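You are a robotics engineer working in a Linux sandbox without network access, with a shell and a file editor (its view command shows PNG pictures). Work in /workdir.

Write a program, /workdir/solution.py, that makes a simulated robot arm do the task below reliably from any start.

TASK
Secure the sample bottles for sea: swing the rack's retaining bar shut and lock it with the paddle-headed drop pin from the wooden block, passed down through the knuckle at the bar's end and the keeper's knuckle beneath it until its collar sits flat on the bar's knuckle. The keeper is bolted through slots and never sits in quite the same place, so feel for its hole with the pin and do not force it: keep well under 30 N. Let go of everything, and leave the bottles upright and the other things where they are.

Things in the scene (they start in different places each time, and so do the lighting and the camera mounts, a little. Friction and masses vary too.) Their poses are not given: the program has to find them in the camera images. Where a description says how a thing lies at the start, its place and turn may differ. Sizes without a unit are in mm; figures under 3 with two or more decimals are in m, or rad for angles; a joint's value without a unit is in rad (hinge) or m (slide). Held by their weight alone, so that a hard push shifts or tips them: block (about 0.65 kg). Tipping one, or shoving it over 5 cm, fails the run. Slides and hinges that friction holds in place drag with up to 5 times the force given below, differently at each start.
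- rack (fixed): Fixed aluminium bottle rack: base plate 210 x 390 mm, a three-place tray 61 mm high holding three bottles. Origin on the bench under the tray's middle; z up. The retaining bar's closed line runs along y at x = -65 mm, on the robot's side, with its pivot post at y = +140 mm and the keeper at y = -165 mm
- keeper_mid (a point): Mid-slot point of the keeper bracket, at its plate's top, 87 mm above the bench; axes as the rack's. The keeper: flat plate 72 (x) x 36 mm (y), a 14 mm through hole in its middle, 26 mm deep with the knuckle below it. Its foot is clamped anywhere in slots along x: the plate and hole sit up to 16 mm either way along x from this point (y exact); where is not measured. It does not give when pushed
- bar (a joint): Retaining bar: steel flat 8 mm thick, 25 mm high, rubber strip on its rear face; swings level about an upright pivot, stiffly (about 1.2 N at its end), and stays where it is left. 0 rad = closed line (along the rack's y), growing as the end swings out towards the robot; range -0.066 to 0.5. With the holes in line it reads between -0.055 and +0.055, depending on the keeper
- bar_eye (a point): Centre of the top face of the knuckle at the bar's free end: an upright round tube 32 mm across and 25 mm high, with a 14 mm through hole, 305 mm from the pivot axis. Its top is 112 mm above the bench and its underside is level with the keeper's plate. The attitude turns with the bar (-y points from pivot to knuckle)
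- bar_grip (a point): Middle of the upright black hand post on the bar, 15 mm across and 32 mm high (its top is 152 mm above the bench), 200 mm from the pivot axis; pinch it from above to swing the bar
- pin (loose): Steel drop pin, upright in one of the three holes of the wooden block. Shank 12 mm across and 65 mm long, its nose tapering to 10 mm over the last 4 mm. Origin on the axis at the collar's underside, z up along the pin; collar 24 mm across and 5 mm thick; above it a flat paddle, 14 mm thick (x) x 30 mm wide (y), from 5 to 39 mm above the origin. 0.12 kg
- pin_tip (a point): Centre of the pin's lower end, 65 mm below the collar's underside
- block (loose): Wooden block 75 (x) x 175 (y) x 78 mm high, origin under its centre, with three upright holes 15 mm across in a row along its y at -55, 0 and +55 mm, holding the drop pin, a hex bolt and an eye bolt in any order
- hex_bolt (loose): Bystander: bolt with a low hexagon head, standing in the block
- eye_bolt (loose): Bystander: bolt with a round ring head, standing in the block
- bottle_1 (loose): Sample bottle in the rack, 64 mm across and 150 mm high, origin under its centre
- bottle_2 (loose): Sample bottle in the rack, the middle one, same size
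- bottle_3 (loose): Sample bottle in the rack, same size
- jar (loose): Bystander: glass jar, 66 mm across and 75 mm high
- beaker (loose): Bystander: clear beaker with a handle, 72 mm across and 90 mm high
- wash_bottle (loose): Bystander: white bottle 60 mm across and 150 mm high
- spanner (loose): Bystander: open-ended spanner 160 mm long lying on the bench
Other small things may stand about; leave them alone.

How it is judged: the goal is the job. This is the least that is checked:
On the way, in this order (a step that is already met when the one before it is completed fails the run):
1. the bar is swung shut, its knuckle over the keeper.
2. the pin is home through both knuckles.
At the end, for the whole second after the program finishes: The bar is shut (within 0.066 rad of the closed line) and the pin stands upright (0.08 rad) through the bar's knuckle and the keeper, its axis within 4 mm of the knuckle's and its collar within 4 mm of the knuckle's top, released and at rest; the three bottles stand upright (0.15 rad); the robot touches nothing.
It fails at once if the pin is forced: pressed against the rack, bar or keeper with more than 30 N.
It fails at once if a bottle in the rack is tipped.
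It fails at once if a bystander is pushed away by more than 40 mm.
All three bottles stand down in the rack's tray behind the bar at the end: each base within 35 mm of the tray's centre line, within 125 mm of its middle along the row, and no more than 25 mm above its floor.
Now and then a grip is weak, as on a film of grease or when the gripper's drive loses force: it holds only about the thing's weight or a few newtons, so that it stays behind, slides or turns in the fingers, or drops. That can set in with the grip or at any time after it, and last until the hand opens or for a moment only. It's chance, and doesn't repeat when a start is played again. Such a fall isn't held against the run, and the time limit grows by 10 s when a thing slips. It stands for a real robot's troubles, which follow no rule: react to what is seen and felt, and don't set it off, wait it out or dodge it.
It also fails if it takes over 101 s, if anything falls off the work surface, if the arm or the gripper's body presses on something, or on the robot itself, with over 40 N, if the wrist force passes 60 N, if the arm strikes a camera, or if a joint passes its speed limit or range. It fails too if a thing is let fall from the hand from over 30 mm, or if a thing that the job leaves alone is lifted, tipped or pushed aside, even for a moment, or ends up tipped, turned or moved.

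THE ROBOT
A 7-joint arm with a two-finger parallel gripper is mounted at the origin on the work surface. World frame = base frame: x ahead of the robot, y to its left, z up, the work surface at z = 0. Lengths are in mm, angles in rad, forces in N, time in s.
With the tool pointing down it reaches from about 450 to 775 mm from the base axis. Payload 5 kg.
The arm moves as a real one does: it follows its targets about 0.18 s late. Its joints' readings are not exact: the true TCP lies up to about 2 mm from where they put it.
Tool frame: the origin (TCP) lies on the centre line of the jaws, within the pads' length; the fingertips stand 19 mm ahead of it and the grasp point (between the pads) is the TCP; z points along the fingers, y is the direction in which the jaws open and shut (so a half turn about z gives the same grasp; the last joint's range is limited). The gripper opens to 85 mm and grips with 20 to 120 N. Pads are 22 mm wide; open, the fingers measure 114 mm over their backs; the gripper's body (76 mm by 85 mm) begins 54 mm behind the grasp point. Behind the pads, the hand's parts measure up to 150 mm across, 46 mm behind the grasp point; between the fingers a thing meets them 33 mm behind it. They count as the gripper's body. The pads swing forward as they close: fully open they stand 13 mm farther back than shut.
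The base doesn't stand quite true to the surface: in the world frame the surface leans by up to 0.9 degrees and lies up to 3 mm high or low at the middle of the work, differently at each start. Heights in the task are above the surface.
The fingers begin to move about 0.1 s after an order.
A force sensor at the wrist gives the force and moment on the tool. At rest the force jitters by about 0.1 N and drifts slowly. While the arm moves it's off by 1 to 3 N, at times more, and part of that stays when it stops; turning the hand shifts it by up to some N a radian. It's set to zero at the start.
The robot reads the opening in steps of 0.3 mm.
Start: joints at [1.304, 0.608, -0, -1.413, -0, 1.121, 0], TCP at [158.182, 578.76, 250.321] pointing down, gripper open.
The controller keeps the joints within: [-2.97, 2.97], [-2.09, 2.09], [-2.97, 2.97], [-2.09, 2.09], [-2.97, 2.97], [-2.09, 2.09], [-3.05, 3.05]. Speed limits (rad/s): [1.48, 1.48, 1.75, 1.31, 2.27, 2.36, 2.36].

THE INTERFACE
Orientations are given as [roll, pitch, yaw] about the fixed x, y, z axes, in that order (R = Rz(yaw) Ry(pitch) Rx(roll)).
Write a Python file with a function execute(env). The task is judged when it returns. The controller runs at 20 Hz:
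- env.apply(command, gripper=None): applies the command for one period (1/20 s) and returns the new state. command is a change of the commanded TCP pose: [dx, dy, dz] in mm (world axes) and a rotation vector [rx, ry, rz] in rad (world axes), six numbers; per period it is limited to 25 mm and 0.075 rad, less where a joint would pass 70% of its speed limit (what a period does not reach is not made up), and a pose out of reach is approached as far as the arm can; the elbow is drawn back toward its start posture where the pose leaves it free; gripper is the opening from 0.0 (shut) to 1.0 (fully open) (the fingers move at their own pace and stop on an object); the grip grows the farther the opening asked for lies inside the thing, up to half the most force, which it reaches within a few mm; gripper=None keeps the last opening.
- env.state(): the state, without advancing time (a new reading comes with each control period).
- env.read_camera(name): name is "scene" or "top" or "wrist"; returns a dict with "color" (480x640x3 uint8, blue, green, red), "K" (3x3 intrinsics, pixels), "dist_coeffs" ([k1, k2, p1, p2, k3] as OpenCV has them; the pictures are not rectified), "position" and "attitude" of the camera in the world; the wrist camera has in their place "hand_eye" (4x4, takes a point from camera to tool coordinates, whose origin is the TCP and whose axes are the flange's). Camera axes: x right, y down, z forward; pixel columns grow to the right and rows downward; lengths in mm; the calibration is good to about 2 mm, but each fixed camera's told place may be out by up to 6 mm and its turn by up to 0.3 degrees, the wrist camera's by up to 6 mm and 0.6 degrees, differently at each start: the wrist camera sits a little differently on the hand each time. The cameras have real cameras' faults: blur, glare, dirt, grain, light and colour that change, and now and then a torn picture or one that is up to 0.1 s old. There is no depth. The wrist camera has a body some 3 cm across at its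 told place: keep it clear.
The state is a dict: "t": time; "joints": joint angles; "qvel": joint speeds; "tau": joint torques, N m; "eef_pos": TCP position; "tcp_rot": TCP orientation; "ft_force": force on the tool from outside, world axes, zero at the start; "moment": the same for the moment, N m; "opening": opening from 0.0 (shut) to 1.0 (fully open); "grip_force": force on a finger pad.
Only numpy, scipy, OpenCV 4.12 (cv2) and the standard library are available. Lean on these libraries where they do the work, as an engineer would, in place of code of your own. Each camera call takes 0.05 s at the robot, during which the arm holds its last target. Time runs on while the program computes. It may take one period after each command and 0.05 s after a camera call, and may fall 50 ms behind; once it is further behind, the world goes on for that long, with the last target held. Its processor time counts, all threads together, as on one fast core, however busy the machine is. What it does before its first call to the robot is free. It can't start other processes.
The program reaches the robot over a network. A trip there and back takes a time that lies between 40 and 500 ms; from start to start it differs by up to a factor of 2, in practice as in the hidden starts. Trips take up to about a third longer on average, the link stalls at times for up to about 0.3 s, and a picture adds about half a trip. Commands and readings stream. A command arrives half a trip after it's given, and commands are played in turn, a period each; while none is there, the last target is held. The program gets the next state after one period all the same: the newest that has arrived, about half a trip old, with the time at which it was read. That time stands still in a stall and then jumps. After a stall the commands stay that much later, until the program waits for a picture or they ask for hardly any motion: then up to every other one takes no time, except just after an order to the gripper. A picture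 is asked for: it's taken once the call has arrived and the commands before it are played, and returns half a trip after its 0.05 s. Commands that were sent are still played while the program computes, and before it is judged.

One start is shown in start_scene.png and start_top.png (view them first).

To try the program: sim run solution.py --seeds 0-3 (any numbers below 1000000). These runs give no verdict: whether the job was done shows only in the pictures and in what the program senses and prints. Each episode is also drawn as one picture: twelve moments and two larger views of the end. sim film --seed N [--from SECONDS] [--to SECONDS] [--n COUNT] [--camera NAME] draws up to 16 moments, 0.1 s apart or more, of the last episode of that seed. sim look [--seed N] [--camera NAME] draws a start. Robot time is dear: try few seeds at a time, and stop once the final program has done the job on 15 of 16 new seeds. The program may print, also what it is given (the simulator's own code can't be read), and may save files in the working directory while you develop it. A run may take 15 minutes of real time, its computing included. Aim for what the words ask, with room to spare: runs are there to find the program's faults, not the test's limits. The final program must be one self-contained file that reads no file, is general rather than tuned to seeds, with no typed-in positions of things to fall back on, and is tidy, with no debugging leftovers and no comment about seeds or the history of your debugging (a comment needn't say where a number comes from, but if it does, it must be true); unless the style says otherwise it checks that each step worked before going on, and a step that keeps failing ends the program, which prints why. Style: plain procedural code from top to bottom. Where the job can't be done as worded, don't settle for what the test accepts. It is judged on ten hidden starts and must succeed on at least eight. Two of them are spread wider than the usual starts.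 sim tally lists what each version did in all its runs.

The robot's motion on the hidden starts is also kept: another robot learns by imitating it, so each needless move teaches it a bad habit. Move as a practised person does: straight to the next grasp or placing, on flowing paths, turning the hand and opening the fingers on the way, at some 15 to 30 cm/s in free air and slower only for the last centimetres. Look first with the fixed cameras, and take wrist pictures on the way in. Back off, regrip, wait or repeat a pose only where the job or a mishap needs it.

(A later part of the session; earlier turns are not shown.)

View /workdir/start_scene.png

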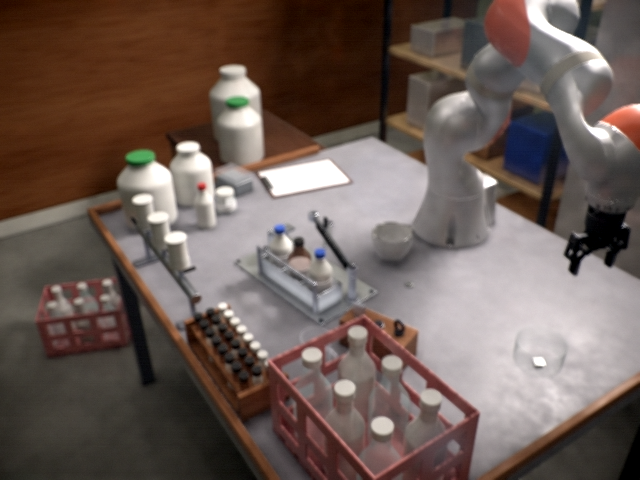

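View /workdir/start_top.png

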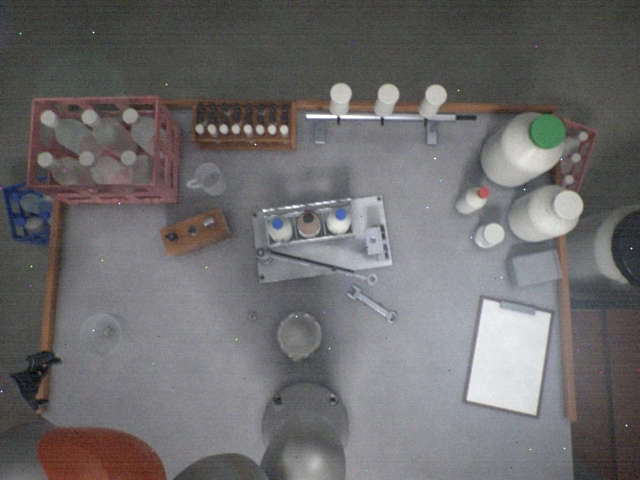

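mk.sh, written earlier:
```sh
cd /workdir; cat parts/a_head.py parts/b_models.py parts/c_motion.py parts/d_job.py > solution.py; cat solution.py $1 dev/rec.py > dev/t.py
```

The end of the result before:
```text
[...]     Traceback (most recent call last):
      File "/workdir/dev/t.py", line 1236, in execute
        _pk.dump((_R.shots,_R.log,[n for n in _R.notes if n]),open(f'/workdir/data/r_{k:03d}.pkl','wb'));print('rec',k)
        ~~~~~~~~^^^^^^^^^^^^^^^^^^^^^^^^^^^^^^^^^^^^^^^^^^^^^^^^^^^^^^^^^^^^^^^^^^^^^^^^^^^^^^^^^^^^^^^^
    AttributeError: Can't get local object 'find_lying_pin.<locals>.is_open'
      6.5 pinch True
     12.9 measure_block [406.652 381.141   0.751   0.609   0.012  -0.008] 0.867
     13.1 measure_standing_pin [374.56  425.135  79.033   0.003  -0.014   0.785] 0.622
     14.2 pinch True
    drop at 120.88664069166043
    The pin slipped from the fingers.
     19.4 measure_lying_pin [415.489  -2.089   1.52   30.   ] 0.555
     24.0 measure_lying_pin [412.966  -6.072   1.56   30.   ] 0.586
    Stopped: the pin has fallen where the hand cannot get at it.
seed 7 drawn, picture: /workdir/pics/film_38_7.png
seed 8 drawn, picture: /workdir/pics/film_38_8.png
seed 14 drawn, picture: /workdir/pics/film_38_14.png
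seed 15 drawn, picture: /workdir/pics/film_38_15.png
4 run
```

```bash
cd /workdir && sh dev/mk.sh && cat parts/a_head.py parts/b_models.py
```

```bash
cd /workdir && cat parts/c_motion.py; cat dev/rec.py dev/replay.py dev/t3.py dev/v_blk.py; ls data | head -50
```

```bash
cd /workdir && cat parts/d_job.py
```

```text
"""Swing the bottle rack's retaining bar shut and lock it with the drop pin.

The top camera finds the rack and the block. Edge models of the parts are then
fitted to wrist pictures taken on the way in, and the pin is let down by feel.
Lengths are in mm, angles in rad, forces in N. Poses are 4x4 matrices.
"""
import itertools

import cv2
import numpy as np
from scipy.interpolate import BSpline
from scipy.ndimage import uniform_filter1d
from scipy.spatial.transform import Rotation

# Rack, in its own frame; the bar's frame lies on the pivot axis.
PIVOT = (-65.0, 140.0)
BAR_LENGTH = 305.0
POST_RADIUS = 200.0
POST_WIDTH = 15.0
POST_TOP = 152.0
EYE_TOP = 112.0
KEEPER_TOP = 87.0
CAP_TOP = 157.0
CAP_SPAN = 160.0

# Block and pin; the pin's frame lies on the collar's underside.
BLOCK = (75.0, 175.0, 78.0)
HOLES = (-55.0, 0.0, 55.0)
PIN_LENGTH = 65.0
PADDLE_TOP = 39.0
PADDLE_THICKNESS = 14.0
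PADDLE_WIDTH = 30.0

# Hand and motion.
PERIOD = 0.05
FULL_OPENING = 85.0
READY_OPENING = 36.0
RELEASE_OPENING = 24.0
TRAVEL_HEIGHT = 205.0  # TCP height at which the fingers clear the bottles
GRIP_HEIGHT = 29.0  # TCP above the collar's underside
CARRY_HEIGHT = 31.0  # pin's tip above the eye: clear even if the pin slides down the pads
GRASP_OFFSET = (0, -0.6, -2.3)  # a held pin is felt this far from where the pictures put it
FINGER_GIVE = 0.5  # how far the eye trails the hand when the bar is swung
TOUCH_FORCE = 3.5
JAM_FORCE = 9.0
LEAD = 0.65  # how far a command may run ahead near a surface; the arm gives about 30 N/mm
DEPTH_DOUBT = 1.6  # how far a surface may lie from where the pictures put it
SLIPPED_DOUBT = 4.0  # the same once the pin has moved in the fingers
SPEED = 280.0
TURN_RATE = 1.25
ACCELERATION = 600.0
BRAKING = 350.0
TRIES = 3


class StepFailed(Exception):
    """A step kept failing; the message says why."""


# ---------------------------------------------------------------- geometry

def pose(position=(0, 0, 0), rpy=(0, 0, 0)):
    matrix = np.eye(4)
    matrix[:3, :3] = Rotation.from_euler("xyz", rpy).as_matrix()
    matrix[:3, 3] = position
    return matrix


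def level_pose(x, y, z, yaw=0.0):
    c, s = np.cos(yaw), np.sin(yaw)
    return np.array([[c, -s, 0, x], [s, c, 0, y], [0, 0, 1, z], [0, 0, 0, 1.0]])


def leaning_pose(x, y, z, yaw, lean_x, lean_y):
    matrix = level_pose(x, y, z, yaw)
    matrix[:3, :3] = Rotation.from_rotvec([lean_x, lean_y, 0]).as_matrix() @ matrix[:3, :3]
    return matrix


def hand_pose(position, yaw):
    """Tool pointing down, with the camera on the side that yaw points to."""
    return pose(position, (np.pi, 0, yaw))


def shifted(frame, offset):
    moved = frame.copy()
    moved[:3, 3] += offset
    return moved


def raised(frame, height):
    return shifted(frame, (0, 0, height))


def place(frame, points):
    return np.asarray(points, float) @ frame[:3, :3].T + frame[:3, 3]


def yaw_of(frame):
    return np.arctan2(frame[1, 0], frame[0, 0])


def wrap(angle, period=2 * np.pi):
    return (angle + period / 2) % period - period / 2


def grid(*axes):
    return np.array(list(itertools.product(*axes)))


def span(reach, step):
    return np.arange(-reach, reach + step / 2, step)


# An edge model is an array (n, 2, 3): points on edges, each paired with a
# second point a little farther along the same edge.

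def line(start, end, count):
    start, end = np.array(start, float), np.array(end, float)
    along = (np.arange(count)[:, None] + [0.5, 0.51]) / count
    return start + along[..., None] * (end - start)


def circle(x, y, z, radius, count, first=0.0, last=2 * np.pi):
    angle = first + (np.arange(count)[:, None] + [0.5, 0.51]) / count * (last - first)
    return np.stack([x + radius * np.cos(angle), y + radius * np.sin(angle), z + 0 * angle], -1)


def rectangle(x0, x1, y0, y1, z, step):
    corners = np.array([(x0, y0, z), (x1, y0, z), (x1, y1, z), (x0, y1, z), (x0, y0, z)], float)
    return np.vstack([line(a, b, int(np.ceil(np.linalg.norm(b - a) / step)))
                      for a, b in zip(corners, corners[1:])])


# ------------------------------------------------------------ edge fitting

def edge_tensor(image):
    """The products xx, xy and yy of the image's gradients, averaged over its colours."""
    gx = cv2.Sobel(image, cv2.CV_32F, 1, 0, scale=1 / 8)
    gy = cv2.Sobel(image, cv2.CV_32F, 0, 1, scale=1 / 8)
    mean = np.full((1, 3), 1 / 3)
    return cv2.merge([cv2.transform(a * b, mean) for a, b in ((gx, gx), (gx, gy), (gy, gy))])


def make_view(shot, camera):
    """A picture with its calibration, its camera's pose and its edge directions."""
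    image = cv2.GaussianBlur(shot["color"].astype(np.float32), (0, 0), 0.7)
    tensor = edge_tensor(image)
    return {"image": image, "tensor": tensor, "soft_tensor": cv2.GaussianBlur(tensor, (0, 0), 1.3),
            "K": shot["K"], "dist": shot["dist_coeffs"], "camera": camera,
            "clear": np.pad(np.ones((474, 634), np.uint8), 3)}


def project(view, points):
    local = (np.asarray(points, float) - view["camera"][:3, 3]) @ view["camera"][:3, :3]
    x, y = np.moveaxis(np.clip(local[..., :2] / np.maximum(local[..., 2:], 1.0), -1.2, 1.2), -1, 0)
    k1, k2, p1, p2, k3 = view["dist"]
    r2 = x * x + y * y
    radial = 1 + r2 * (k1 + r2 * (k2 + r2 * k3))
    bent = np.stack([x * radial + 2 * p1 * x * y + p2 * (r2 + 2 * x * x),
                     y * radial + 2 * p2 * x * y + p1 * (r2 + 2 * y * y)], -1)
    return bent * np.diag(view["K"])[:2] + view["K"][:2, 2]


def unproject(view, pixels, height):
    """World points at the given height that are seen at the given pixels."""
    flat = cv2.undistortPoints(np.array(pixels, float).reshape(-1, 1, 2), view["K"], view["dist"])
    rays = np.c_[flat[:, 0], np.ones(len(flat))] @ view["camera"][:3, :3].T
    eye = view["camera"][:3, 3]
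    return eye + rays * (height - eye[2]) / rays[:, 2:]


def sample(image, pixels):
    flat = pixels.reshape(-1, pixels.shape[-2], 2).astype(np.float32)
    values = cv2.remap(image, flat, None, cv2.INTER_LINEAR, borderMode=cv2.BORDER_CONSTANT)
    return values.reshape(pixels.shape[:-1] + image.shape[2:])


def project_edges(view, edges):
    """Pixels, unit normals and visibility of model edge points."""
    pixels = project(view, edges)
    tangent = pixels[..., 1, :] - pixels[..., 0, :]
    normal = tangent[..., ::-1] * [1, -1] / (np.linalg.norm(tangent, axis=-1, keepdims=True) + 1e-9)
    return pixels[..., 0, :], normal, sample(view["clear"], pixels[..., 0, :]) > 0


def across(tensor, normal):
    """Squared colour gradient along the normal, and in all."""
    nx, ny = normal[..., 0], normal[..., 1]
    xx, xy, yy = np.moveaxis(tensor, -1, 0)
    return np.maximum(xx * nx * nx + 2 * xy * nx * ny + yy * ny * ny, 0), xx + yy


def edge_scores(view, edges, frames, contrast=4.0):
    """How well the picture bears out the model at each of the frames, at most 1."""
    frames = np.asarray(frames)
    points = edges.reshape(-1, 3) @ frames[:, :3, :3].transpose(0, 2, 1) + frames[:, None, :3, 3]
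    pixels, normal, seen = project_edges(view, points.reshape(len(frames), -1, 2, 3))
    normal_part, total = across(sample(view["soft_tensor"], pixels), normal)
    agreement = (2 * normal_part - total) / (total + contrast ** 2)
    return (agreement * seen).sum(1) / np.maximum(seen.sum(1), 0.5 * len(edges))


def match_edges(view, edges, reach):
    """The nearest strong edge in the picture, within reach pixels, for each model point."""
    pixels, normal, seen = project_edges(view, edges)
    offsets = span(reach + 0.5, 0.25)
    probes = pixels[:, None] + normal[:, None] * offsets[:, None]
    normal_part, total = across(sample(view["tensor"], probes), normal[:, None])
    strength = uniform_filter1d(np.sqrt(np.maximum(2 * normal_part - total, 0)), 5, axis=1)
    peak = (strength >= np.roll(strength, 1, 1)) & (strength >= np.roll(strength, -1, 1))
    peak[:, [0, -1]] = False
    merit = peak * strength * np.exp(-(offsets / reach) ** 2)
    best = merit.argmax(1)
    weight = merit.max(1) / (merit.max(1) + 3.0) * seen
    return pixels + normal * offsets[best, None], normal, weight, seen


def fit_edges(view, model, guess, sigma, reaches=(4, 3, 2, 1.5), prior=None):
    """Fit model(parameters) to the picture's edges, with a normal prior of width sigma.

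    Returns the parameters and the share of visible model points that lie on an edge.
    """
    params, sigma = np.array(guess, float), np.array(sigma, float)
    prior = params if prior is None else np.array(prior, float)
    for reach in reaches:
        target, normal, weight, seen = match_edges(view, model(params), reach)
        pixels = project(view, model(params)[:, 0])
        miss = ((pixels - target) * normal).sum(1)
        slope = np.stack([((project(view, model(params + step)[:, 0]) - pixels) * normal).sum(1)
                          for step in np.diag(sigma * 1e-3)], 1) * 1e3
        step = np.zeros(len(params))
        for _ in range(6):
            trust = weight / reach / (1 + ((miss + slope @ step) / (0.35 * reach)) ** 2)
            step = -np.linalg.solve(slope.T * trust @ slope + np.eye(len(params)),
                                    slope.T * trust @ miss + (params - prior) / sigma)
        params = params + step * sigma
    on_edge = (weight > 0.4) & (np.abs(miss + slope @ step) < 1.0)
    return params, on_edge.sum() / max(seen.sum(), 0.4 * len(seen))


# ------------------------------------------------------------------ models
# Bevels make the rims of the holes look about 0.8 mm wider, and the eye's top
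# about 1 mm narrower, than their nominal radii.

PLATE_EDGES = rectangle(-140, 70, -225, 165, 6, 12)
BOLT_EDGES = circle(60, -215, 8, 5.5, 10)
EYE_EDGES = np.vstack([circle(0, -BAR_LENGTH, EYE_TOP, 15.0, 28, 2.0, 7.4),
                       circle(0, -BAR_LENGTH, EYE_TOP, 7.8, 24)])
BAR_EDGES = np.vstack([line((x, -288, EYE_TOP), (x, -258, EYE_TOP), 6) for x in (-3.7, 3.7)]
                      + [line((x, y0, z), (x, y1, z), count)
                         for x, z in ((-3.7, EYE_TOP), (4.0, EYE_TOP), (12.0, 108))
                         for y0, y1, count in ((-252, -212, 5), (-160, -60, 8))])
POST_EDGES = circle(0, -POST_RADIUS, POST_TOP, 7.2, 16)
KEEPER_EDGES = np.vstack([line((x, -24, KEEPER_TOP), (x, 17, KEEPER_TOP), 14) for x in (-36, 36)]
                         + [line((x, y, KEEPER_TOP), (x + 18, y, KEEPER_TOP), 4)
                            for x in (-36, 18) for y in (-26, -18, 18)])
KEEPER_HOLE_EDGES = circle(0, 0, KEEPER_TOP, 7.8, 24)
BLOCK_SIDES = np.vstack([line((x, -BLOCK[1] / 2, BLOCK[2]), (x, BLOCK[1] / 2, BLOCK[2]), 20)
                         for x in (-BLOCK[0] / 2, BLOCK[0] / 2)])
BLOCK_ENDS = [line((-30, y, BLOCK[2]), (30, y, BLOCK[2]), 24) for y in (-BLOCK[1] / 2, BLOCK[1] / 2)]
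PADDLE_EDGES = rectangle(-5.2, 5.2, -13.2, 13.2, PADDLE_TOP, 1.6)

# Hand-eye calibration shows the jaws turned slightly from the reported tool frame.
JAWS = level_pose(0, 0, 0, -0.015)


# A rack estimate is [x, y, z, yaw, lean_x, lean_y, bar angle, keeper shift].

def rack_frame(rack):
    return leaning_pose(*rack[:6])


def bar_frame(rack, angle=None):
    return rack_frame(rack) @ level_pose(*PIVOT, 0, -(rack[6] if angle is None else angle))


def keeper_frame(rack):
    return rack_frame(rack) @ level_pose(PIVOT[0] + rack[7], PIVOT[1] - BAR_LENGTH, 0)


def shut_angle(rack):
    return -np.arcsin(rack[7] / BAR_LENGTH)


def eye_centre(rack):
    return place(bar_frame(rack), (0, -BAR_LENGTH, EYE_TOP))


def rack_edges(rack, bar_open):
    on_bar = [EYE_EDGES, BAR_EDGES] + [POST_EDGES] * bar_open
    on_keeper = [KEEPER_EDGES] + [KEEPER_HOLE_EDGES] * bar_open
    return np.vstack([place(rack_frame(rack), np.vstack([PLATE_EDGES, BOLT_EDGES])),
                      place(bar_frame(rack), np.vstack(on_bar)),
                      place(keeper_frame(rack), np.vstack(on_keeper))])


def finger_edges(opening):
    """Outline of the pads, in the tool frame, when the hand is about fully open."""
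    edges = []
    for side in (-1, 1):
        inner, outer = side * opening / 2, side * (opening / 2 + 7.5)
        edges += [line((9, inner + side, 6), (9, outer - 1.5 * side, 6), 10),
                  line((8, inner, 5), (-7, inner, 5), 12),
                  line((-10, inner, 0), (-10, inner, -22), 12),
                  line((10, outer, 5), (10, outer, -1), 6)]
    return place(JAWS, np.vstack(edges))


# -------------------------------------------------------------- top camera

def top_view(env):
    shot = env.read_camera("top")
    shot = dict(shot, color=cv2.medianBlur(shot["color"], 3))
    view = make_view(shot, pose(shot["position"], shot["attitude"]))
    balanced = view["image"] / np.median(view["image"][160:400, 100:540].reshape(-1, 3), axis=0)
    view["brightness"] = balanced.mean(2)
    view["chroma"] = balanced / (balanced.sum(2, keepdims=True) + 0.15)
    return view


def within_reach(points):
    radius = np.hypot(points[..., 0], points[..., 1])
    return (radius > 380) & (radius < 850) & (points[..., 0] > 150)


def spot_rack(view):
    """Rough rack estimate from the outer bottles' blue caps and the bar's black strip."""
    blue, green, red = cv2.split(cv2.GaussianBlur(view["chroma"], (0, 0), 2.0))
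    blueness = blue - (green + red) / 2
    rows, columns = np.nonzero((blueness == cv2.dilate(blueness, np.ones((15, 15)))) & (blueness > 0.04))
    if len(rows) < 2:
        return None
    caps = unproject(view, np.c_[columns, rows], CAP_TOP)
    strength = blueness[rows, columns] * within_reach(caps)
    pairs = [(min(strength[i], strength[j]), i, j) for i, j in itertools.permutations(range(len(caps)), 2)
             if caps[i, 1] > caps[j, 1] and abs(np.linalg.norm(caps[i] - caps[j]) - CAP_SPAN) < 20]
    merit, left, right = max(pairs, default=(0, 0, 0))
    if merit == 0:
        return None
    middle, row = (caps[left] + caps[right]) / 2, caps[left] - caps[right]
    nudges = grid(span(6, 2), span(6, 2), [0], span(0.06, 0.01))
    trials = [*middle[:2], 0, np.arctan2(-row[0], row[1])] + nudges
    scores = edge_scores(view, PLATE_EDGES, [level_pose(*t) for t in trials])
    rack = np.r_[trials[(scores - ((nudges / [30, 30, 1, 0.2]) ** 2).sum(1)).argmax()], 0, 0, 0, 0]

    angles = np.arange(-0.07, 0.56, 0.004)
    stripes = np.stack([line((x, -250, 108), (x, -40, 108), 40)[:, 0] for x in (-2, 8, 19)])
    shade = sample(view["brightness"], project(view, [place(bar_frame(rack, a), stripes) for a in angles]))
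    rack[6] = angles[(np.minimum(shade[:, 0], shade[:, 2]) - shade[:, 1]).mean(1).argmax()]
    return rack


def wood_patches(view):
    """Convex outlines of wood-coloured patches, at several levels since exposure varies."""
    blue, green, red = cv2.split(view["chroma"])
    for level in (0.025, 0.04, 0.06, 0.09, 0.13):
        wood = ((red - blue > level) & (green - blue > 0.22 * (red - blue))).astype(np.uint8)
        wood = cv2.morphologyEx(wood, cv2.MORPH_OPEN, np.ones((3, 3)))
        for contour in cv2.findContours(wood, cv2.RETR_EXTERNAL, cv2.CHAIN_APPROX_SIMPLE)[0]:
            hull = cv2.convexHull(contour).astype(np.float32)
            if 800 < cv2.contourArea(hull) < 5000:
                yield hull


def block_overlap(view, block, hull):
    corners = grid(*[(-size / 2, size / 2) for size in BLOCK[:2]], (0, BLOCK[2]))
    outline = cv2.convexHull(project(view, place(level_pose(*block), corners)).astype(np.float32))
    both = cv2.contourArea(hull) + cv2.contourArea(outline)
    return both / cv2.contourArea(cv2.convexHull(np.vstack([outline, hull]))) - 1


def spot_block(view):
    """Rough block pose [x, y, z, yaw]: the wood-coloured patch that is shaped most like it."""
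    found = []
    for hull in wood_patches(view):
        centre, size, turn = cv2.minAreaRect(unproject(view, hull, BLOCK[2] / 2)[:, :2].astype(np.float32))
        block = np.array([*centre, 0, wrap(np.radians(turn) + np.pi / 2 * (size[0] > size[1]), np.pi)])
        if within_reach(block):
            found.append((block_overlap(view, block, hull), block, hull))
    overlap, block, hull = max(found, key=lambda item: item[0], default=(0, None, None))
    if overlap < 0.65:
        return None
    trials = block + grid(span(4, 2), span(4, 2), [0], span(0.12, 0.03))
    return max(trials, key=lambda trial: block_overlap(view, trial, hull))


def spot_pin(view, block):
    """The hole over which bright steel shows at the height of the paddle's top."""
    tops = place(level_pose(*block), [(0, y, BLOCK[2] + PADDLE_TOP) for y in HOLES])
    steel = cv2.dilate(cv2.GaussianBlur(view["image"][..., 0], (0, 0), 1.5), np.ones((3, 3)))
    return HOLES[sample(steel, project(view, tops)).argmax()]


# ------------------------------------------------------------ wrist camera

def measure_mount(shot):
    """The wrist camera's true pose on the hand, from where it sees the open fingers."""
    view = make_view(shot, shot["hand_eye"])
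    edges = finger_edges(FULL_OPENING)
    trials = grid(span(8, 1), span(8, 1), span(6, 2))
    start = trials[edge_scores(view, edges, [level_pose(*t) for t in trials], 8.0).argmax()]
    about_camera = level_pose(*shot["hand_eye"][:3, 3])

    def error(p):
        return about_camera @ pose(p[:3], p[3:6]) @ np.linalg.inv(about_camera)

    params, share = fit_edges(view, lambda p: place(error(p), finger_edges(p[6])), [*start, 0, 0, 0, FULL_OPENING],
                              [3, 3, 3, 0.005, 0.003, 0.01, 0.1], prior=[0, 0, 0, 0, 0, 0, FULL_OPENING])
    return np.linalg.inv(error(params)) @ shot["hand_eye"] if share > 0.6 else None


def wrist_view(shot, state, mount):
    """A wrist picture in the world frame, with the part that the hand hides masked off."""
    tool = pose(state["eef_pos"], state["tcp_rot"])
    view = make_view(shot, tool @ mount)
    view["tool"] = tool
    half, tip = state["opening"] * FULL_OPENING / 2 - 1, 20 - 13 * state["opening"] ** 2
    for side in (-1, 1):
        outline = [(11, half, tip), (-11, half, tip), (-11, half, -70), (20, half + 90, -70), (11, half + 14, tip)]
        pixels = project(view, place(tool, np.multiply(outline, (1, side, 1))))
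        cv2.fillConvexPoly(view["clear"], cv2.convexHull(pixels.astype(np.int32)), 0)
    view["clear"][440:] = 0
    return view


def measure_open_rack(view, rack):
    """Refine the top camera's estimate: first the bar, then the plate, then the keeper."""
    on_bar = np.vstack([EYE_EDGES, BAR_EDGES, POST_EDGES]) + [0, BAR_LENGTH, 0]
    eye = np.r_[eye_centre(rack) - [0, 0, EYE_TOP], rack[3] - rack[6]]
    trials = eye + grid(span(30, 1.5), span(30, 1.5), [0], [0])
    ring = edge_scores(view, EYE_EDGES[::2] + [0, BAR_LENGTH, 0], [level_pose(*t) for t in trials])
    trials = (trials[np.argsort(-ring)[:25], None] + grid([0], [0], [0], span(0.09, 0.006))).reshape(-1, 4)
    eye = trials[edge_scores(view, on_bar, [level_pose(*t) for t in trials]).argmax()]
    eye, _ = fit_edges(view, lambda p: place(level_pose(*p), on_bar), eye, [3, 3, 5, 0.02], (5, 4, 3, 2))

    pivot = place(level_pose(*eye), (0, BAR_LENGTH, 0))
    trials = [*pivot, rack[3]] + grid(span(3, 1.5), span(3, 1.5), [0], span(0.12, 0.004))
    best = trials[edge_scores(view, np.vstack([PLATE_EDGES, BOLT_EDGES]) - [*PIVOT, 0],
                              [level_pose(*t) for t in trials]).argmax()]
    rack = np.r_[place(level_pose(*pivot, best[3]), (-PIVOT[0], -PIVOT[1], 0)), best[3], 0, 0, best[3] - eye[3], 0]

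    trials = grid(span(22, 1), span(4, 1), [0])
    frames = [keeper_frame(rack) @ level_pose(*t) for t in trials]
    rack[7] = trials[edge_scores(view, np.vstack([KEEPER_EDGES, KEEPER_HOLE_EDGES]), frames).argmax(), 0]
    return fit_edges(view, lambda p: rack_edges(p, True), rack, [5, 5, 4, 0.02, 0.008, 0.008, 0.02, 5],
                     (6, 5, 4, 3, 2, 1.5))


def measure_shut_rack(view, rack):
    """Update the estimate from a picture of the eye over the keeper."""
    start = rack.copy()
    fixed = np.vstack([place(rack_frame(rack), np.vstack([PLATE_EDGES, BOLT_EDGES])),
                       place(keeper_frame(rack), KEEPER_EDGES)])
    trials = grid(span(4, 1), span(4, 1), [0])
    start[:3] += trials[(edge_scores(view, fixed, [level_pose(*t) for t in trials])
                         - 0.002 * (trials ** 2).sum(1)).argmax()]
    angles = rack[6] + span(0.06, 0.002)
    start[6] = angles[(edge_scores(view, np.vstack([EYE_EDGES, BAR_EDGES]), [bar_frame(start, a) for a in angles])
                       - 2 * np.abs(angles - rack[6])).argmax()]
    return fit_edges(view, lambda p: rack_edges(p, False), start, [2, 2, 1, 0.005, 0.004, 0.004, 0.02, 0.7],
                     (4, 3, 2, 1.5), prior=rack)


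def without_grain(view, frame):
    """The view redrawn as wood against not wood, with only a trace of its shading."""
    blue, green, red = cv2.split(view["image"])
    warmth = (red - blue) / (red + blue + 20)
    bench = np.median(warmth[:300:4, ::4])
    on_top = place(frame, np.c_[grid((-20, -10, 10, 20), span(70, 7)), np.full(84, BLOCK[2])])
    wood = np.percentile(sample(warmth, project(view, on_top)), 60)
    woodness = np.clip(((warmth - bench) / max(wood - bench, 0.03) - 0.1) / 0.4, 0, 1)
    shot = {"color": cv2.merge([200 * woodness, 0.3 * green, 0.3 * green]), "K": view["K"], "dist_coeffs": view["dist"]}
    return dict(make_view(shot, view["camera"]), clear=view["clear"])


def measure_block(view, block):
    """Block estimate [x, y, z, yaw, lean_x, lean_y], refined; its lean is the bench's."""
    frame = leaning_pose(*block)
    trials = grid(span(20, 1.25), [0], span(10, 2.5), span(0.09, 0.015))
    frames = frame @ np.array([level_pose(*t) for t in trials])
    scores = edge_scores(without_grain(view, frame), BLOCK_SIDES, frames, 15.0)
    leaders = np.argsort(-scores)[:12]
    trials = (trials[leaders, None] + grid([0], span(20, 0.8), span(3, 1.5), [0])).reshape(-1, 4)
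    frames = frame @ np.array([level_pose(*t) for t in trials])
    scores = scores[leaders].repeat(len(trials) // len(leaders))
    camera_y = place(np.linalg.inv(frame), view["camera"][:3, 3])[1]
    for end in BLOCK_ENDS:
        scores += edge_scores(view, end, frames, 6.0) / 2
        if camera_y / end[0, 0, 1] > 1:
            scores += edge_scores(view, end * [1, 1, 0], frames, 6.0) / 4
    best = frames[scores.argmax()]
    edges = np.vstack([BLOCK_SIDES, *BLOCK_ENDS])
    return fit_edges(view, lambda p: place(leaning_pose(*p), edges), [*best[:3, 3], yaw_of(best), *block[4:]],
                     [3, 3, 3, 0.03, 0.004, 0.004], (2.5, 2, 2, 1.5))


def measure_standing_pin(view, seats):
    """Pose of the pin that stands on one of the seats, and how well the picture bears it out."""
    trials = [(seat, p) for seat in seats for p in grid(span(1.5, 1.5), span(1.5, 1.5), [0], np.arange(0, np.pi, 0.07))]
    frames = [seat @ level_pose(*p) for seat, p in trials]
    face = np.c_[grid(span(3.5, 3.5), span(12, 4)), np.full(21, PADDLE_TOP)]
    steel = sample(view["image"][..., 0], project(view, [place(frame, face) for frame in frames]))
    bright = np.percentile(steel, 25, axis=1) / np.median(view["image"][:300, :, 0])
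    scores = edge_scores(view, PADDLE_EDGES, frames, 8.0) * np.minimum(bright / 0.6, 1)
    seat, start = trials[scores.argmax()]
    params, _ = fit_edges(view, lambda p: place(seat @ level_pose(*p), PADDLE_EDGES), start,
                          [0.7, 0.7, 0.05, 0.1], (2, 2, 1.5), prior=[0, 0, 0, start[3]])
    return seat @ level_pose(*params), scores.max()


def held_pin_edges():
    """Outline of the pin as the wrist camera sees it, looking down its +y side."""
    shank = [line((x, 0, -60), (x, 0, -26), 12) for x in (-6, 6)]
    nose = circle(0, 0, -PIN_LENGTH, 5, 16, 0.5, np.pi - 0.5)
    shoulder = line((-5, 13.9, 6.7), (5, 13.9, 6.7), 10)
    crown = line((-4, -14.5, 38.3), (4, -14.5, 38.3), 10)
    return np.vstack([*shank, nose, shoulder, crown])


def measure_held_pin(view, grasp):
    """The pin's pose in the tool frame, given how it was last held; it may have slid or turned."""
    view = dict(view, clear=np.ones_like(view["clear"]))
    edges = held_pin_edges()

    def in_hand(p):
        # Sliding down and sitting nearer the camera look alike, so p[1] is a likely mix of both.
        x, y, z, swing, lean = p[0], p[1], p[2] - 1.6 * p[1], p[3], p[4]
        c, s = np.cos(swing), np.sin(swing)
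        turned = np.array([[1, 0, lean, x], [0, c, -s, y], [-lean, s, c, z + GRIP_HEIGHT], [0, 0, 0, 1]])
        return grasp @ turned @ level_pose(0, 0, -GRIP_HEIGHT)

    def fit(start, sigma):
        return fit_edges(view, lambda p: place(view["tool"] @ in_hand(p), edges), start, sigma, (4, 3, 2, 1.5))

    params, share = fit(np.zeros(5), [1, 0.6, 0.1, 0.008, 0.008])
    trials = grid([0], span(1.6, 0.8), np.arange(-27, 9, 1.2), span(0.16, 0.02), [0])
    scores = edge_scores(view, edges[::2], view["tool"] @ np.array([in_hand(p) for p in trials]))
    unlikely = 0.03 * np.abs(trials[:, 1]) + np.minimum(2 * np.abs(trials[:, 3]), 0.06)
    moved, moved_share = fit(trials[(scores - unlikely).argmax()], [1, 0.3, 1.5, 0.01, 0.008])
    if moved_share > share + (0.07 if abs(params[1]) < 0.6 else -0.03):
        params, share = moved, moved_share
    return in_hand(params), share


def mask_held_pin(view, grasp):
    corners = np.vstack([grid((-8, 8), (-6, 6), [-PIN_LENGTH]), grid((-13, 13), (-16, 16), (0, PADDLE_TOP))])
    pixels = project(view, place(view["tool"] @ grasp, corners))
    cv2.fillConvexPoly(view["clear"], cv2.convexHull(pixels.astype(np.int32)), 0)


def lying_pin_scores(agreement):
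    """For each way the paddle can lie, how much each pixel looks like a lying pin's collar.

    agreement has 1 mm pixels; it is positive on edges along the rows, which is
    the way the pin points, and negative on edges across them. Every part must
    show, and the shank must end, unlike a spanner's handle.
    """
    along, athwart = cv2.dilate(agreement, np.ones((3, 1))), cv2.dilate(-agreement, np.ones((1, 3)))

    def part(image, size, *centres):
        mean = cv2.blur(image, size)
        return np.maximum(sum(np.roll(mean, (-y, -x), (0, 1)) for x, y in centres) / len(centres), 0.03)

    shank = part(along, (52, 1), (31, -6), (31, 6)) * (1 - part(along, (20, 1), (84, -6), (84, 6))) ** 2
    shank *= part(athwart, (1, 6), (64, 0)) * part(athwart, (1, 4), (0, -9), (0, 9), (-5, -10), (-5, 10))
    for width in (PADDLE_THICKNESS, PADDLE_WIDTH):
        half = round(width / 2)
        yield width, shank * part(along, (28, 1), (-22, -half), (-22, half)) * part(athwart, (1, 2 * half - 3), (-38, 0))


def measure_lying_pin(view, centre, reach, yaws, allowed):
    """[x, y, yaw, paddle width as seen] of a pin lying about centre, at the allowed places."""
    offsets = np.arange(-reach, reach, dtype=float)
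    ground = centre + np.dstack([*np.meshgrid(offsets, offsets), np.zeros((2 * reach, 2 * reach))])
    pixels = project(view, ground)
    xx, xy, yy = cv2.split(cv2.GaussianBlur(edge_tensor(sample(view["image"], pixels)), (0, 0), 0.8))
    gain = cv2.erode(sample(view["clear"], pixels), np.ones((7, 7))) / (xx + yy + 16)
    directions = cv2.merge([(yy - xx) * gain, -2 * xy * gain, allowed(ground).astype(np.float32)])
    found = []
    for yaw in yaws:
        turn = cv2.getRotationMatrix2D((reach, reach), np.degrees(yaw), 1)
        cosine, sine, mask = cv2.split(cv2.warpAffine(directions, turn, (2 * reach, 2 * reach)))
        agreement = cosine * float(np.cos(2 * yaw)) + sine * float(np.sin(2 * yaw))
        for way in (1, -1):
            for width, scores in lying_pin_scores(np.ascontiguousarray(agreement[:, ::way])):
                _, score, _, best = cv2.minMaxLoc(scores[:, ::way] * mask)
                x, y = ground[0, 0, :2] + cv2.invertAffineTransform(turn) @ [*best, 1]
                found.append((score ** 0.2, x, y, yaw + np.pi * (way < 0), width))
    score, *pin = max(found)
    return np.array(pin), score


def measure_slanting_pin(view, grasp):
    """The pose in the tool frame of a pin that was picked up lying, and so is held at a slant."""
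    view = dict(view, clear=np.ones_like(view["clear"]))
    edges = np.vstack([line((x, 0, -60), (x, 0, -20), 12) for x in (-6, 6)]
                      + [circle(0, 0, -PIN_LENGTH, 5, 12, 0.5, np.pi - 0.5)]
                      + [circle(0, 0, 0.5, 12, 8, first, first + 0.8) for first in (0.1, np.pi - 0.9)])

    def in_hand(p):
        return grasp @ pose(p[:3] + [0, 0, 22], (p[3], p[4], 0)) @ level_pose(0, 0, -22)

    trials = grid([0], span(3, 1.5), span(7, 1), span(0.24, 0.02), [0])
    scores = edge_scores(view, edges, view["tool"] @ np.array([in_hand(p) for p in trials]))
    start = trials[(scores - 0.01 * np.abs(trials[:, 1])).argmax()]
    params, share = fit_edges(view, lambda p: place(view["tool"] @ in_hand(p), edges), start,
                              [1, 1.5, 3, 0.1, 0.01], (3, 2, 1.5), prior=np.zeros(5))
    return in_hand(params), share
```

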